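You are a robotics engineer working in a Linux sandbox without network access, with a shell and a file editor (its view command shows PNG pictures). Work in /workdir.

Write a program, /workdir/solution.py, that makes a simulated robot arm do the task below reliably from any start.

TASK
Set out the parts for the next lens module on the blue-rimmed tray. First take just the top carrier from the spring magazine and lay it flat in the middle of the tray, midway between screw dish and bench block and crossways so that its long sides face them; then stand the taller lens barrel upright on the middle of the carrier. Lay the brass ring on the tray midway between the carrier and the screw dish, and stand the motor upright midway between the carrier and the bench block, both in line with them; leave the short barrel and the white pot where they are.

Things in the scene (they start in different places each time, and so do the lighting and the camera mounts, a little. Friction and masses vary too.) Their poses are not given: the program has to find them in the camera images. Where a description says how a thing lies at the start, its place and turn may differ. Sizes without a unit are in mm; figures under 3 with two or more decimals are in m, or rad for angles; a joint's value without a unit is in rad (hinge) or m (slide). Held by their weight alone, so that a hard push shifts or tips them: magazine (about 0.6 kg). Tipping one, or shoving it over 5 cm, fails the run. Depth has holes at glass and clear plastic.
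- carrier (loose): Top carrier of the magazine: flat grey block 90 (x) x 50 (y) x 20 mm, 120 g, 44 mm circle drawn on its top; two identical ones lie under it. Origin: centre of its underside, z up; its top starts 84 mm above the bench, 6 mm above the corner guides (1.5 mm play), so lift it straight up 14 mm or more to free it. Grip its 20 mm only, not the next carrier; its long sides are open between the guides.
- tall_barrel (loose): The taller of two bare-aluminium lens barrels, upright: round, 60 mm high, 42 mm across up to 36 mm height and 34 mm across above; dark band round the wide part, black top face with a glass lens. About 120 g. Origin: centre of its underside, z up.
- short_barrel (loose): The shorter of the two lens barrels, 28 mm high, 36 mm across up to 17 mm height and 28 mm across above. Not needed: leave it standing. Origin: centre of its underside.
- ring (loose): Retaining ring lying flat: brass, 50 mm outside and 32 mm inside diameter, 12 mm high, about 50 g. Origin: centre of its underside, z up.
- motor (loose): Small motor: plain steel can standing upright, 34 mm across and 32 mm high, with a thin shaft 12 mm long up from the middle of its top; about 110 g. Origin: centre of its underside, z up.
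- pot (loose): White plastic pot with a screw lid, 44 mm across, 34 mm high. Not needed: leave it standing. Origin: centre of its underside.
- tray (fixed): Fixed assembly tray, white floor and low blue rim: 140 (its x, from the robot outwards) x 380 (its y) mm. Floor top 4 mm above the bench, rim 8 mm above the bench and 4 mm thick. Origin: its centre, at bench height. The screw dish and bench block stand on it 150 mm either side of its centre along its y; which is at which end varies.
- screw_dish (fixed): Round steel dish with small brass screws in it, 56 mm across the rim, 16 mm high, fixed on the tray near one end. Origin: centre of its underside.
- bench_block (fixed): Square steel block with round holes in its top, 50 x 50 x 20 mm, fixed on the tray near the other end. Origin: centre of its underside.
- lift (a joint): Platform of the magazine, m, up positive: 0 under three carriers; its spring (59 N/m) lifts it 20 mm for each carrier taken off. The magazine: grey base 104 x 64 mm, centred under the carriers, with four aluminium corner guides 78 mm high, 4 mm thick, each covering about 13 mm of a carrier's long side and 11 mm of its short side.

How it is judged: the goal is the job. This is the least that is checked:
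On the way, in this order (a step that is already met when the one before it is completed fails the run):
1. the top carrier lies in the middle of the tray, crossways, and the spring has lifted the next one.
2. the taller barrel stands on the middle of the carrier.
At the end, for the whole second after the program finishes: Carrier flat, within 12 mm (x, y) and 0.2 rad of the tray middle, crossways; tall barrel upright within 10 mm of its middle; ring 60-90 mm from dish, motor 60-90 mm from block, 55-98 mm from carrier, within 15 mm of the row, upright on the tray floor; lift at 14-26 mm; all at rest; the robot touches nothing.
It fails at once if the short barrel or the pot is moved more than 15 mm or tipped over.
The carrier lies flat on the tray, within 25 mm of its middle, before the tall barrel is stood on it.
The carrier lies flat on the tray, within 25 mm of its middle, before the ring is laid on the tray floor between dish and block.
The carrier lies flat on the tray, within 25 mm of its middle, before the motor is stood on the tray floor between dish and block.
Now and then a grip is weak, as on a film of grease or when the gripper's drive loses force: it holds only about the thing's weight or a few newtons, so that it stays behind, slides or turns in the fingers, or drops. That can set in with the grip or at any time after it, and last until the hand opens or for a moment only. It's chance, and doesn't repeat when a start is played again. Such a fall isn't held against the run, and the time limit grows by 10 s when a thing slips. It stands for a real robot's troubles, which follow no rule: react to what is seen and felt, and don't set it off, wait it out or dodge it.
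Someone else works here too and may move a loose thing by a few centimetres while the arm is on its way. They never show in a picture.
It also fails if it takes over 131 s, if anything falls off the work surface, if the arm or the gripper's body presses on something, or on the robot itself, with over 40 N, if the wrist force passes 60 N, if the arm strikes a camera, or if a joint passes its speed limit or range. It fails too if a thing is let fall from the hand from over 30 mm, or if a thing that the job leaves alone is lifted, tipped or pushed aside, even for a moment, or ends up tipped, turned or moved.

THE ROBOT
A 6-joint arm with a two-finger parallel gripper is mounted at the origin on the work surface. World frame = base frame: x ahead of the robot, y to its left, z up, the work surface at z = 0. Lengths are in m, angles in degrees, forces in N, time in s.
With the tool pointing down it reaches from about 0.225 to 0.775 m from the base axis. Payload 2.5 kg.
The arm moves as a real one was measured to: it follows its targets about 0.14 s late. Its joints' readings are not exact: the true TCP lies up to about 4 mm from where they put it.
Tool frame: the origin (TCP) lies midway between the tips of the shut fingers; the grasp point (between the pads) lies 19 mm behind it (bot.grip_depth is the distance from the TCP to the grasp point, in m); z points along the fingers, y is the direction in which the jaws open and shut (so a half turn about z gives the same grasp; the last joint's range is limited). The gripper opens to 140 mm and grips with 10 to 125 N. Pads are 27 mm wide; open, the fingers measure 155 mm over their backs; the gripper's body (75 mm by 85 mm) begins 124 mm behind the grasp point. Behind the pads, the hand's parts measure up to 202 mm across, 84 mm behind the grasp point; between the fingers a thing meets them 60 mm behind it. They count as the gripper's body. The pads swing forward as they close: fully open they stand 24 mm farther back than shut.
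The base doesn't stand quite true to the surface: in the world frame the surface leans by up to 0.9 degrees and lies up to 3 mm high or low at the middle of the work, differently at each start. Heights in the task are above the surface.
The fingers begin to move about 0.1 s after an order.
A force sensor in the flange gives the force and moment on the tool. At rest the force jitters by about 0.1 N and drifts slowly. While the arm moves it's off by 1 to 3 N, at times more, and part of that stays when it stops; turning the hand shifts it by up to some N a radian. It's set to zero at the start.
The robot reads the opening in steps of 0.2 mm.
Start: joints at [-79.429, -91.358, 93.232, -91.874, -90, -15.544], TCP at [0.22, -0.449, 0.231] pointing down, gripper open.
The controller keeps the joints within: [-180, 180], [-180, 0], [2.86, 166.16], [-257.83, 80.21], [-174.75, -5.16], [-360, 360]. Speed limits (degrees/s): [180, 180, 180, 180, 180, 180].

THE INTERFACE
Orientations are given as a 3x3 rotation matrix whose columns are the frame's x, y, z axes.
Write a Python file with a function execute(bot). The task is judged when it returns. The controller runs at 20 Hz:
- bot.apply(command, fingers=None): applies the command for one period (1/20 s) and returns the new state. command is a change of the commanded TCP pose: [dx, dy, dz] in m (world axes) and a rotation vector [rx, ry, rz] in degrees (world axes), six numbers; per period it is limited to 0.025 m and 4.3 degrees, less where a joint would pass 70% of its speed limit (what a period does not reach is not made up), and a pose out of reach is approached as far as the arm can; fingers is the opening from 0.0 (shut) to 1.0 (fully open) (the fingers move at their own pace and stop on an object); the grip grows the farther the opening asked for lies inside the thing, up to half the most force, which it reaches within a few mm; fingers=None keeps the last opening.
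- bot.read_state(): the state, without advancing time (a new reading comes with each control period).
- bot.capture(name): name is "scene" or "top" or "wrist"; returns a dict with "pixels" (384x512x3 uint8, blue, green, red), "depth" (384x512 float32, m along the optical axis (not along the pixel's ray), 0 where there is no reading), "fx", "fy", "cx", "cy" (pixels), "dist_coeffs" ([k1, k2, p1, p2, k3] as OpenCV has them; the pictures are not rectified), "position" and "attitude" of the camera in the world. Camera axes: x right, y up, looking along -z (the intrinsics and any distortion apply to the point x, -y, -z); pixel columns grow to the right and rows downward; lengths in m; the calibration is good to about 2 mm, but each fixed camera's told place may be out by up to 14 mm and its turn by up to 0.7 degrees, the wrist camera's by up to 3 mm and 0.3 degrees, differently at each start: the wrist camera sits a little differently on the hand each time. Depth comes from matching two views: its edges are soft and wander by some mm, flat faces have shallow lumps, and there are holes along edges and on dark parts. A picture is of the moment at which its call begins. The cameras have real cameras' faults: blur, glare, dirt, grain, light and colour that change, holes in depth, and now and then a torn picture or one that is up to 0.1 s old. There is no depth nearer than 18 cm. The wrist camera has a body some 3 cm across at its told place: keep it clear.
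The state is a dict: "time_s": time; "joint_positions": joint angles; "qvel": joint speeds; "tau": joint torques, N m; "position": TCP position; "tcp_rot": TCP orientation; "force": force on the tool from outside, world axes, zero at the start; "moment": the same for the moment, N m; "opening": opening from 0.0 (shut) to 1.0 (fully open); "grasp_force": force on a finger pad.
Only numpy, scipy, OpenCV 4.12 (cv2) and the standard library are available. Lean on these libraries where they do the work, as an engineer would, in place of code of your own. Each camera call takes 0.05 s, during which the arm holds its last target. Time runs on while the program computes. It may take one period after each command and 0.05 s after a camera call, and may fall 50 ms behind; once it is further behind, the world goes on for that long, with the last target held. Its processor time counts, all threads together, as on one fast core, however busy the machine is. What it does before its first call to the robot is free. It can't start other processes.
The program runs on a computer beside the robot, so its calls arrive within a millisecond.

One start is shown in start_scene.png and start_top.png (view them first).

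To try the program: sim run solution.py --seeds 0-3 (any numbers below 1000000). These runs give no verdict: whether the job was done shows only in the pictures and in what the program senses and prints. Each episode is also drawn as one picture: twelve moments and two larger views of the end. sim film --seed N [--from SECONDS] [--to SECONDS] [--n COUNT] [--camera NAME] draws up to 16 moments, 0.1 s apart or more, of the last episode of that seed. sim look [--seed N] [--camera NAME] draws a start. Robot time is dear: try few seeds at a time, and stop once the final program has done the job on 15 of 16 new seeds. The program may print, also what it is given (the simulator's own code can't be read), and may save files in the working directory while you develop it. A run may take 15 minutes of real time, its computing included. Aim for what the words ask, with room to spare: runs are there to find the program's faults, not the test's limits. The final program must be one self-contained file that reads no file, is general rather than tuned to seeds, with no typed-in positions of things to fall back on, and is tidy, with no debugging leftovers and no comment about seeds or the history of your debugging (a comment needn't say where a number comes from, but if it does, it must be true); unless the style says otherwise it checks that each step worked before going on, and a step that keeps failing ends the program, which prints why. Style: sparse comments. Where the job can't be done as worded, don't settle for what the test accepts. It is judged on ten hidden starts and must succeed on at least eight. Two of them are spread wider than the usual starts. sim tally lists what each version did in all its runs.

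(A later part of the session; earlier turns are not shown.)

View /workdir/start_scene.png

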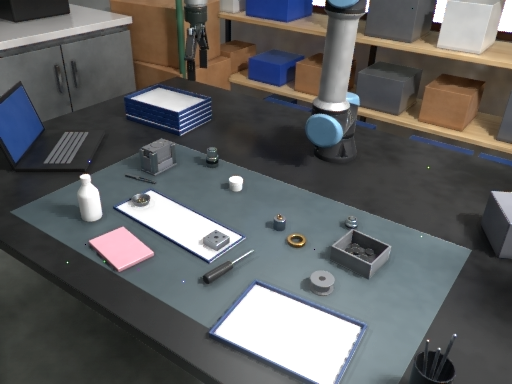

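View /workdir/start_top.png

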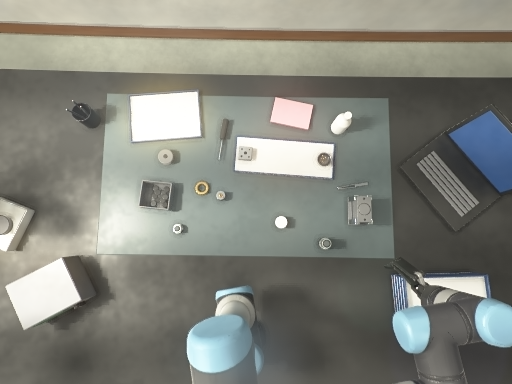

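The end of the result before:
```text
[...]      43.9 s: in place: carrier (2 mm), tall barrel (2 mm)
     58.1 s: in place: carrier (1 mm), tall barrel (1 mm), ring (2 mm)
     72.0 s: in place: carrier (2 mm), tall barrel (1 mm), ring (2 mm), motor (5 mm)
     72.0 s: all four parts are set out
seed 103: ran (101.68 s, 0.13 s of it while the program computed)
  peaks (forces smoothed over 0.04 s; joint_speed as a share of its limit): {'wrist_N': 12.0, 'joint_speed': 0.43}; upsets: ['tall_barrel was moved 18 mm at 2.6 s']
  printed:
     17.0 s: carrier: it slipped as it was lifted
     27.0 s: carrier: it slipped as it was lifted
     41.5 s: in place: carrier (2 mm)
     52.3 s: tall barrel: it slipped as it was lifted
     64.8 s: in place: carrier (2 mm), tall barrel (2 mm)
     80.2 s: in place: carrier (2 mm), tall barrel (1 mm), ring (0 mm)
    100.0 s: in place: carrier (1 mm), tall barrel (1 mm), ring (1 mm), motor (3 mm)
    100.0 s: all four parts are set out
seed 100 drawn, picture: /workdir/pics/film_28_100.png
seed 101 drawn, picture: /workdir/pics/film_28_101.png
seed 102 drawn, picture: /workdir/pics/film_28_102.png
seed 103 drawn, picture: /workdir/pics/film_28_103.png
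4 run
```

```bash
cd /workdir; sim film --seed 103 --from 12 --to 17 --n 12 --camera wrist; sim film --seed 103 --from 22 --to 27 --n 12 --camera wrist; ls -t pics | head -3
```

View /workdir/pics/film_28_103.png

```text
picture: /workdir/pics/part_2_103.png
picture: /workdir/pics/part_3_103.png
part_3_103.png
part_2_103.png
film_28_103.png
```

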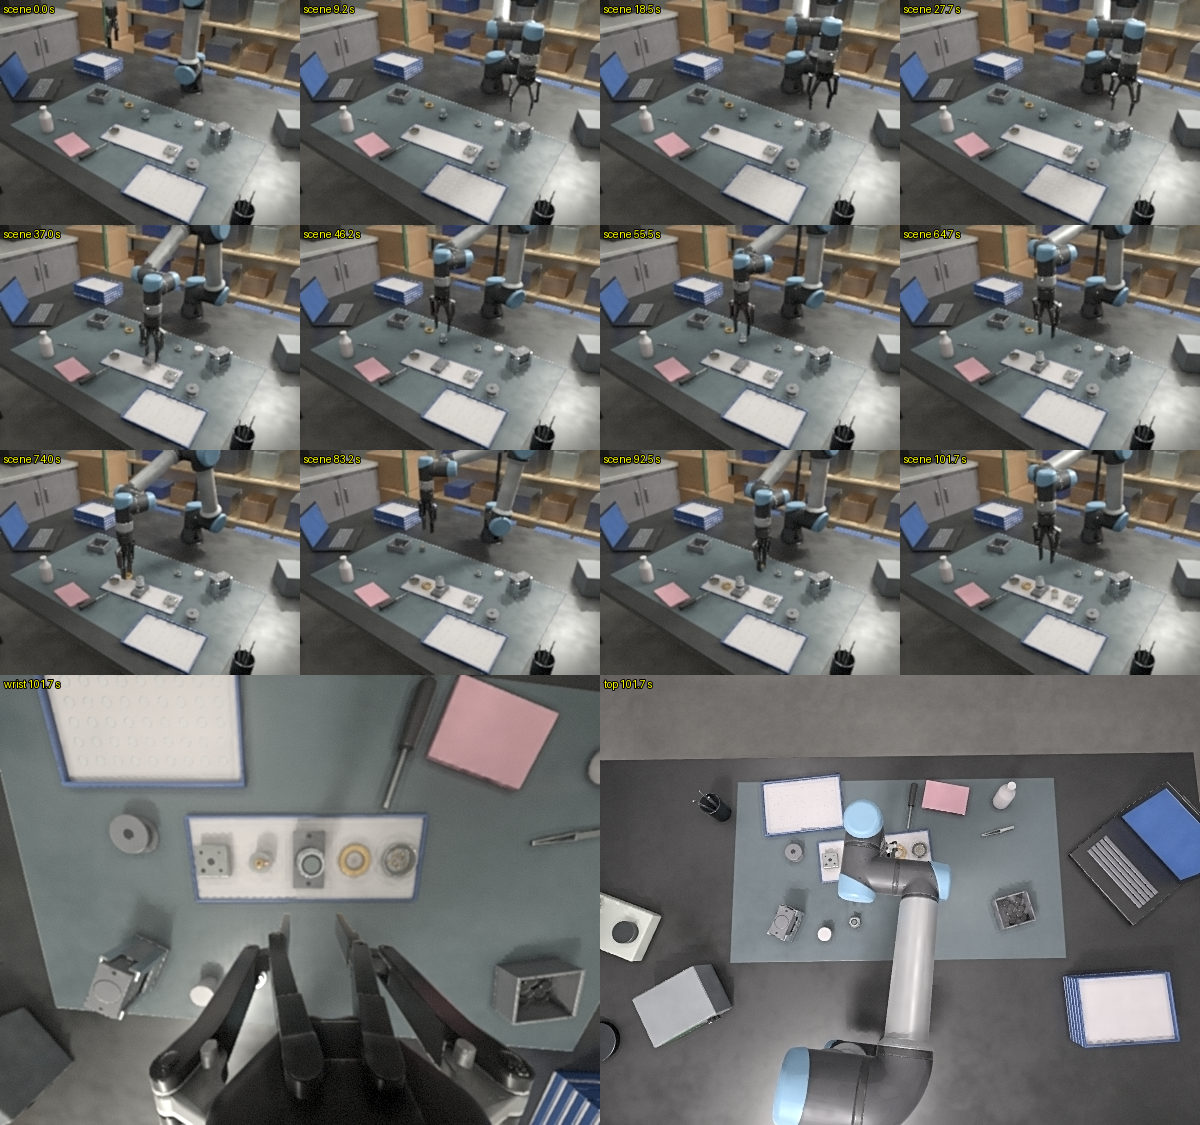

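View /workdir/pics/part_2_103.png

```bash
cd /workdir; (cat solution.py shim.py; echo '
_sag=View.sag
def _s(v,p):
    r=_sag(v,p);print("sag",p.name,round(r,4));return r
View.sag=_s
Job.check_magazine=lambda s:(_ for _ in ()).throw(Failure("test end"))') > dev.py; sim run dev.py --seeds 103
```

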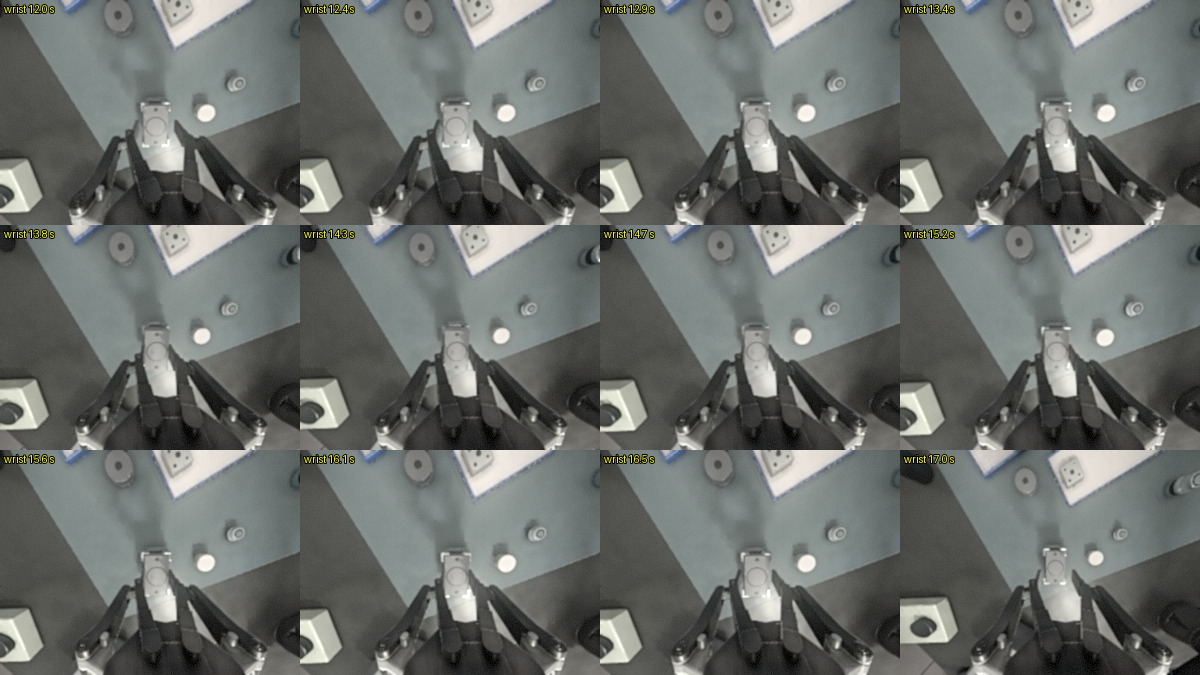

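```text
seed 103: ran (22.72 s, 0.12 s of it while the program computed)
  peaks (forces smoothed over 0.04 s; joint_speed as a share of its limit): {'wrist_N': 8.51, 'joint_speed': 0.42}; upsets: ['tall_barrel was moved 18 mm at 2.6 s']
  printed:
    key 3277
    sag carrier 0.0016
    sag carrier 0.0016
     21.3 s: in place: carrier (2 mm)
    Stopped: test end
seed 103 drawn, picture: /workdir/pics/film_29_103.png
1 run
```

```bash
cd /workdir; sim run solution.py --seeds 104-109 | grep -v -E "in place: carrier \([0-9]+ mm\)(, tall barrel \([0-9]+ mm\))?(, ring \([0-9]+ mm\))?$|printed"
```

```text
seed 104: ran (70.54 s, 0.24 s of it while the program computed)
  peaks (forces smoothed over 0.04 s; joint_speed as a share of its limit): {'wrist_N': 12.1, 'joint_speed': 0.42}
     68.8 s: in place: carrier (1 mm), tall barrel (1 mm), ring (1 mm), motor (2 mm)
     68.8 s: all four parts are set out
seed 105: ran (66.68 s, 0.18 s of it while the program computed)
  peaks (forces smoothed over 0.04 s; joint_speed as a share of its limit): {'wrist_N': 10.28, 'joint_speed': 0.4}; upsets: ['tall_barrel was moved 29 mm at 22.1 s']
     65.0 s: in place: carrier (2 mm), tall barrel (3 mm), ring (3 mm), motor (5 mm)
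     65.0 s: all four parts are set out
seed 106: ran (74.27 s, 0.07 s of it while the program computed)
  peaks (forces smoothed over 0.04 s; joint_speed as a share of its limit): {'wrist_N': 11.96, 'joint_speed': 0.43}
     72.6 s: in place: carrier (0 mm), tall barrel (2 mm), ring (4 mm), motor (3 mm)
     72.6 s: all four parts are set out
seed 107: ran (71.6 s, 0.05 s of it while the program computed)
  peaks (forces smoothed over 0.04 s; joint_speed as a share of its limit): {'wrist_N': 10.42, 'joint_speed': 0.43}
     69.9 s: in place: carrier (1 mm), tall barrel (1 mm), ring (3 mm), motor (2 mm)
     69.9 s: all four parts are set out
seed 108: ran (89.96 s, 0.06 s of it while the program computed)
  peaks (forces smoothed over 0.04 s; joint_speed as a share of its limit): {'wrist_N': 12.01, 'joint_speed': 0.42}; upsets: ['tall_barrel was moved 27 mm at 2.1 s']
     45.7 s: ring: it slipped as it was lifted
     54.2 s: ring: it slipped as it was lifted
     88.3 s: in place: carrier (1 mm), tall barrel (1 mm), ring (2 mm), motor (1 mm)
     88.3 s: all four parts are set out
seed 109: ran (73.88 s, 0.13 s of it while the program computed)
  peaks (forces smoothed over 0.04 s; joint_speed as a share of its limit): {'wrist_N': 11.0, 'joint_speed': 0.43}
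     72.2 s: in place: carrier (3 mm), tall barrel (3 mm), ring (5 mm), motor (2 mm)
     72.2 s: all four parts are set out
seed 104 drawn, picture: /workdir/pics/film_35_104.png
seed 105 drawn, picture: /workdir/pics/film_35_105.png
seed 106 drawn, picture: /workdir/pics/film_35_106.png
seed 107 drawn, picture: /workdir/pics/film_35_107.png
seed 108 drawn, picture: /workdir/pics/film_35_108.png
seed 109 drawn, picture: /workdir/pics/film_35_109.png
6 run
```

```bash
cd /workdir; sim run solution.py --seeds 110-115 | grep -v -E "in place: carrier \([0-9]+ mm\)(, tall barrel \([0-9]+ mm\))?(, ring \([0-9]+ mm\))?$|printed"
```

```text
seed 110: ran (65.96 s, 0.11 s of it while the program computed)
  peaks (forces smoothed over 0.04 s; joint_speed as a share of its limit): {'wrist_N': 12.29, 'joint_speed': 0.43}
     64.3 s: in place: carrier (0 mm), tall barrel (2 mm), ring (1 mm), motor (1 mm)
     64.3 s: all four parts are set out
seed 111: ran (67.76 s, 0.11 s of it while the program computed)
  peaks (forces smoothed over 0.04 s; joint_speed as a share of its limit): {'wrist_N': 12.5, 'joint_speed': 0.42}
     66.1 s: in place: carrier (1 mm), tall barrel (1 mm), ring (2 mm), motor (2 mm)
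     66.1 s: all four parts are set out
seed 112: ran (73.35 s, 0.15 s of it while the program computed)
  peaks (forces smoothed over 0.04 s; joint_speed as a share of its limit): {'wrist_N': 12.94, 'joint_speed': 0.43}
     71.7 s: in place: carrier (2 mm), tall barrel (1 mm), ring (3 mm), motor (3 mm)
     71.7 s: all four parts are set out
seed 113: ran (69.52 s, 0.12 s of it while the program computed)
  peaks (forces smoothed over 0.04 s; joint_speed as a share of its limit): {'wrist_N': 12.03, 'joint_speed': 0.43}
     15.8 s: carrier: the grip gave for a moment
     67.8 s: in place: carrier (1 mm), tall barrel (1 mm), ring (5 mm), motor (6 mm)
     67.8 s: all four parts are set out
seed 114: ran (68.45 s, 0.1 s of it while the program computed)
  peaks (forces smoothed over 0.04 s; joint_speed as a share of its limit): {'wrist_N': 9.89, 'joint_speed': 0.42}
     66.8 s: in place: carrier (0 mm), tall barrel (1 mm), ring (2 mm), motor (3 mm)
     66.8 s: all four parts are set out
seed 115: ran (69.11 s, 0.06 s of it while the program computed)
  peaks (forces smoothed over 0.04 s; joint_speed as a share of its limit): {'wrist_N': 13.49, 'joint_speed': 0.42}
     67.4 s: in place: carrier (2 mm), tall barrel (1 mm), ring (4 mm), motor (5 mm)
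     67.4 s: all four parts are set out
seed 110 drawn, picture: /workdir/pics/film_41_110.png
seed 111 drawn, picture: /workdir/pics/film_41_111.png
seed 112 drawn, picture: /workdir/pics/film_41_112.png
seed 113 drawn, picture: /workdir/pics/film_41_113.png
seed 114 drawn, picture: /workdir/pics/film_41_114.png
seed 115 drawn, picture: /workdir/pics/film_41_115.png
6 run
```

```bash
cd /workdir; python3 - <<'E'
import cv2,glob,numpy as np,subprocess
W=[];T=[]
for s in range(100,116):
    f=[g for g in sorted(glob.glob(f"pics/film_*_{s}.png")) if "_29_" not in g][0];im=cv2.imread(f)
    w=cv2.resize(im[775:945,160:460],None,fx=1.3,fy=1.3);cv2.putText(w,str(s),(5,18),0,.6,(0,255,255),2);W.append(w)
    p=subprocess.run(["sim","look","--seed",str(s),"--camera","top"],capture_output=True,text=True).stdout.split()[-1]
    a=cv2.resize(cv2.imread(p),(600,450))[95:315,100:490];b=im[675:,600:][95:315,100:490].copy();cv2.putText(b,str(s),(5,18),0,.6,(0,255,255),2);T.append(np.hstack([a,b]))
cv2.imwrite("m.png",np.vstack([np.hstack(W[i:i+4]) for i in range(0,16,4)]))
cv2.imwrite("m2.png",np.vstack([np.hstack(T[i:i+2]) for i in range(0,16,2)]))
E
sim tally | tail -20; python3 -m pyflakes solution.py 2>&1 | head; grep -n -i -E "seed|debug|open\(" solution.py; wc -l solution.py
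```

View /workdir/m.png

View /workdir/m2.png

```text
version 1, probe.py: 1 runs, on seeds 1; peak wrist force 0 N, highest fall 0 mm, largest shift of a thing to be left alone 0 mm
version 2, probe.py: 4 runs, on seeds 1-4; peak wrist force 2 N, highest fall 0 mm, largest shift of a thing to be left alone 0 mm
version 3, dev.py: 2 runs, on seeds 1-2; peak wrist force 8 N, highest fall 0 mm, largest shift of a thing to be left alone 20 mm
version 4, dev.py: 4 runs, on seeds 3-6; peak wrist force 24 N, highest fall 0 mm, largest shift of a thing to be left alone 20 mm
version 5, dev.py: 6 runs, on seeds 10-15; peak wrist force 12 N, highest fall 0 mm, largest shift of a thing to be left alone 20 mm
version 6, dev.py: 2 runs, on seeds 16-17; peak wrist force 37 N, highest fall 54 mm, largest shift of a thing to be left alone 20 mm
version 7, dev.py: 2 runs, on seeds 18-19; peak wrist force 12 N, highest fall 27 mm, largest shift of a thing to be left alone 20 mm
version 8, dev.py: 1 runs, on seeds 17; peak wrist force 9 N, highest fall 44 mm, largest shift of a thing to be left alone 20 mm
version 9, dev.py: 1 runs, on seeds 17; peak wrist force 41 N, highest fall 13 mm, largest shift of a thing to be left alone 20 mm
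version 10, dev.py: 1 runs, on seeds 17; peak wrist force 12 N, highest fall 8 mm, largest shift of a thing to be left alone 20 mm
version 11, solution.py as it stands: 16 runs, on seeds 100-115; peak wrist force 14 N, highest fall 4 mm, largest shift of a thing to be left alone 20 mm
version 12, dev.py: 1 runs, on seeds 103; peak wrist force 8 N, highest fall 0 mm, largest shift of a thing to be left alone 20 mm
729 solution.py
```

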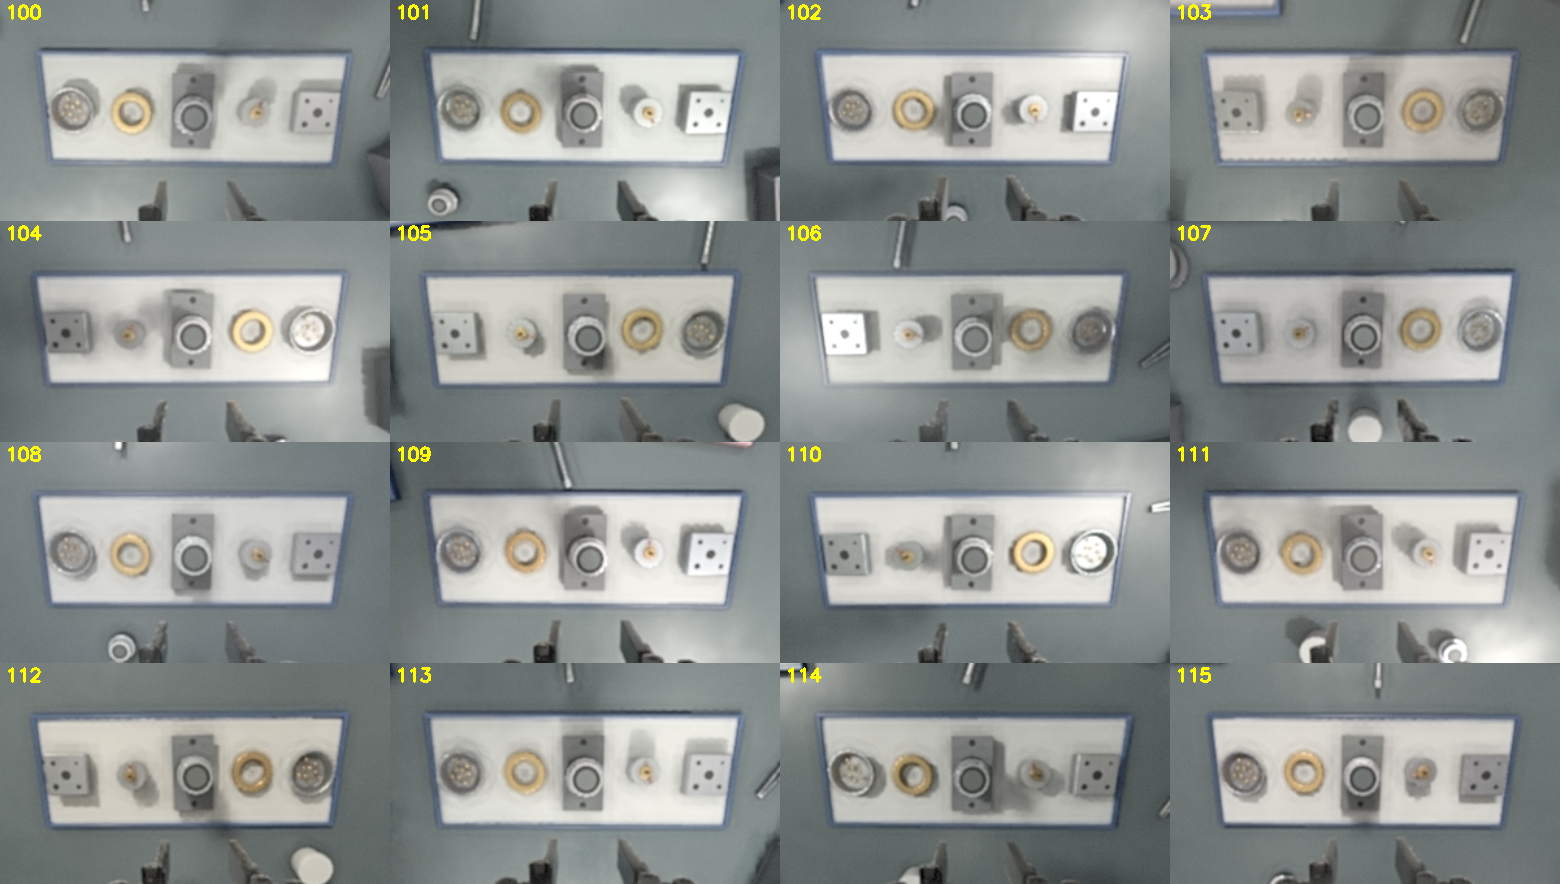

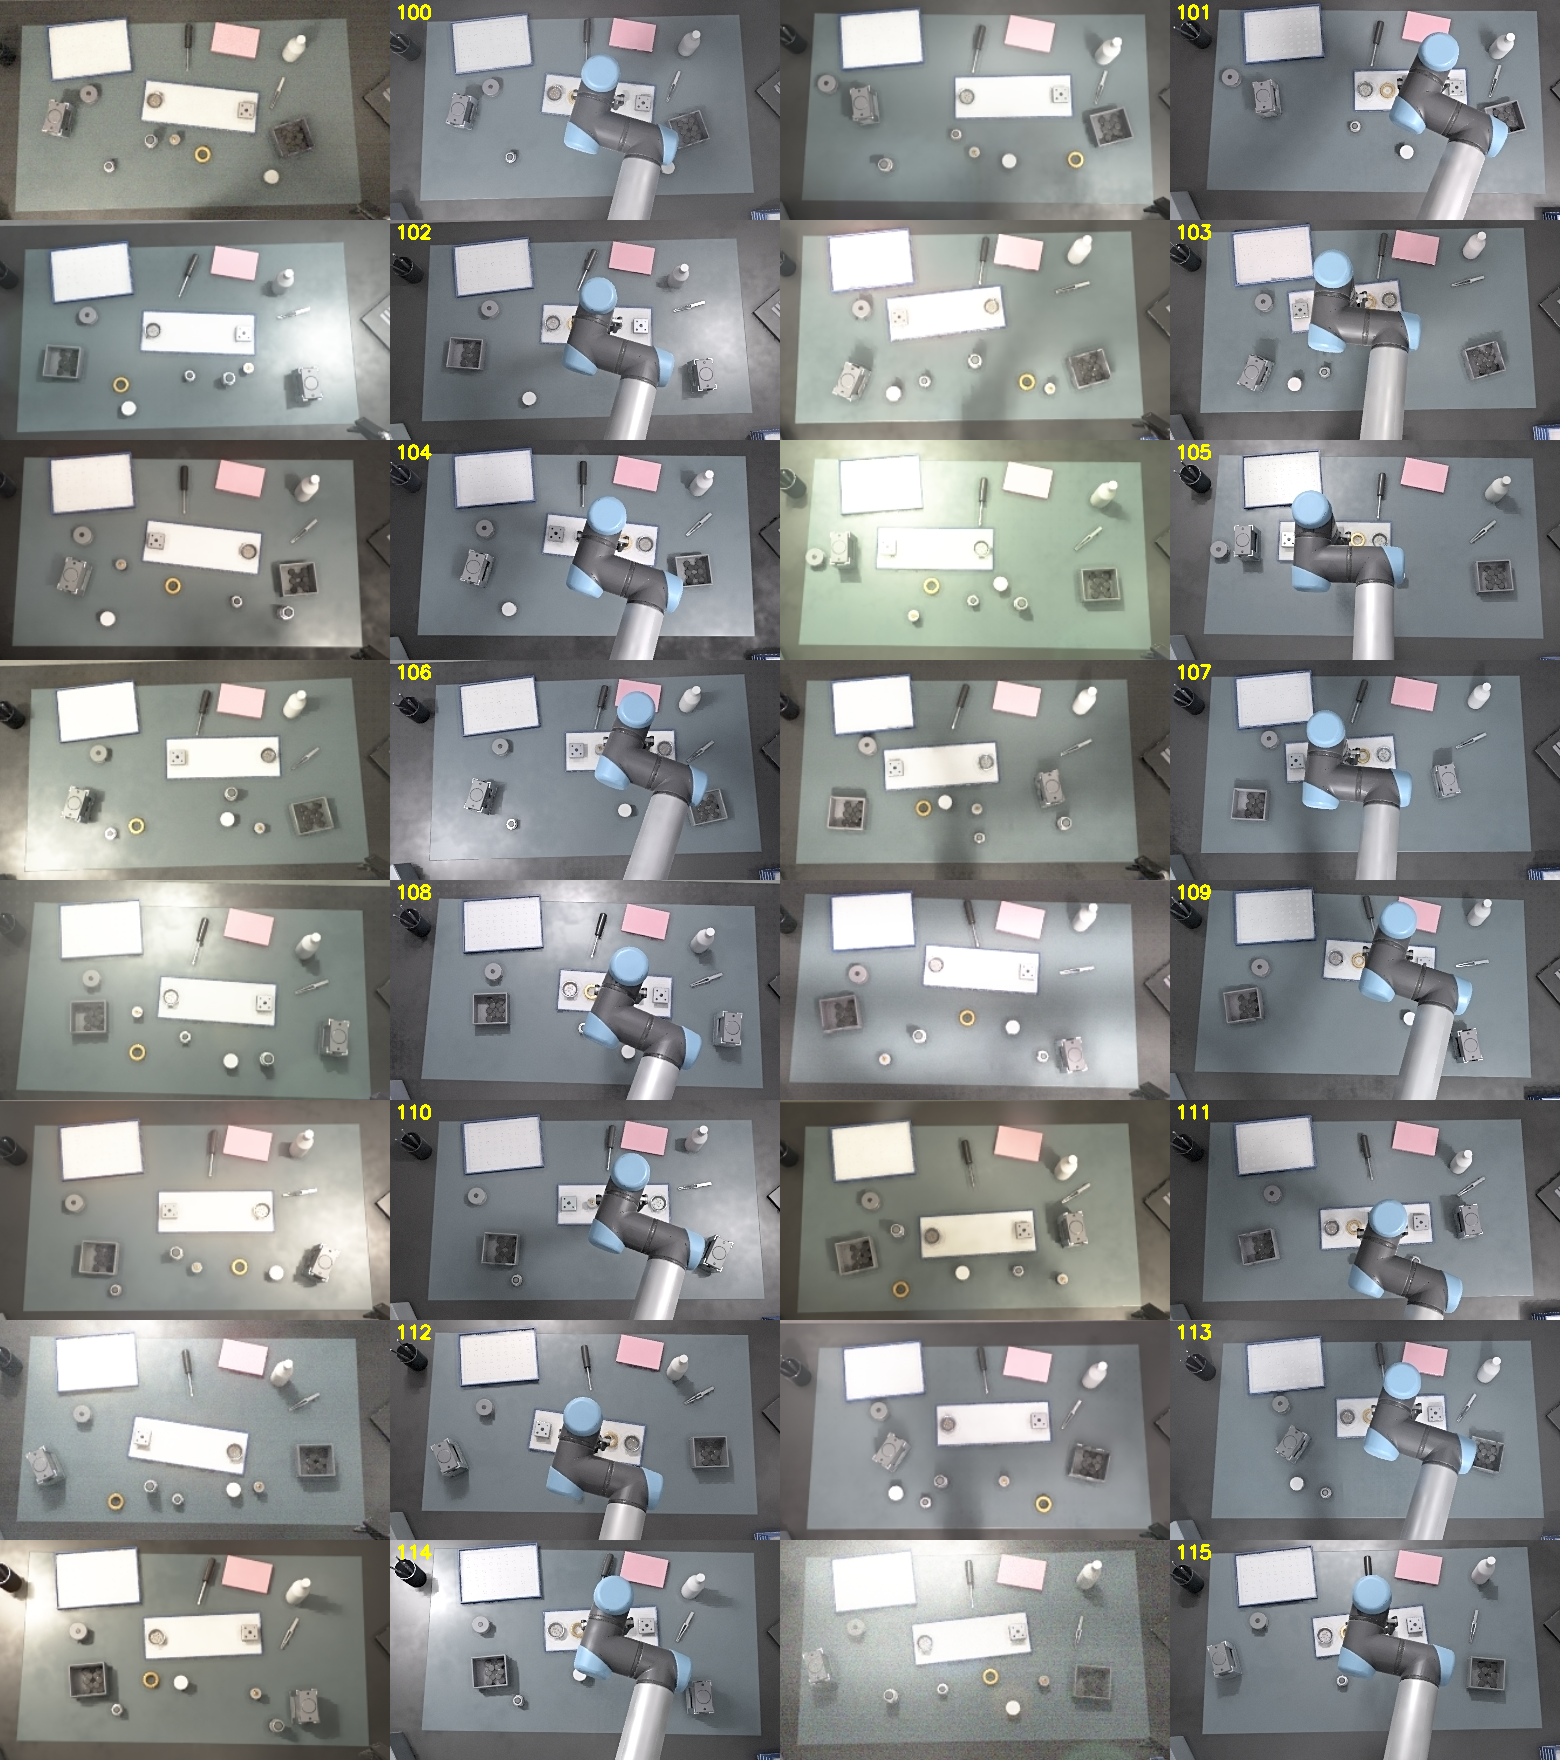

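```bash
cd /workdir; rm -rf d __pycache__ dev.py probe.py shim.py inj.py e[0-9].py ed.py v*.py o2.py off.py lg.py o.txt m*.png; ls; sim tally | grep "as it stands"
```

```text
pics
solution.py
start_scene.png
start_top.png
version 11, solution.py as it stands: 16 runs, on seeds 100-115; peak wrist force 14 N, highest fall 4 mm, largest shift of a thing to be left alone 20 mm
```

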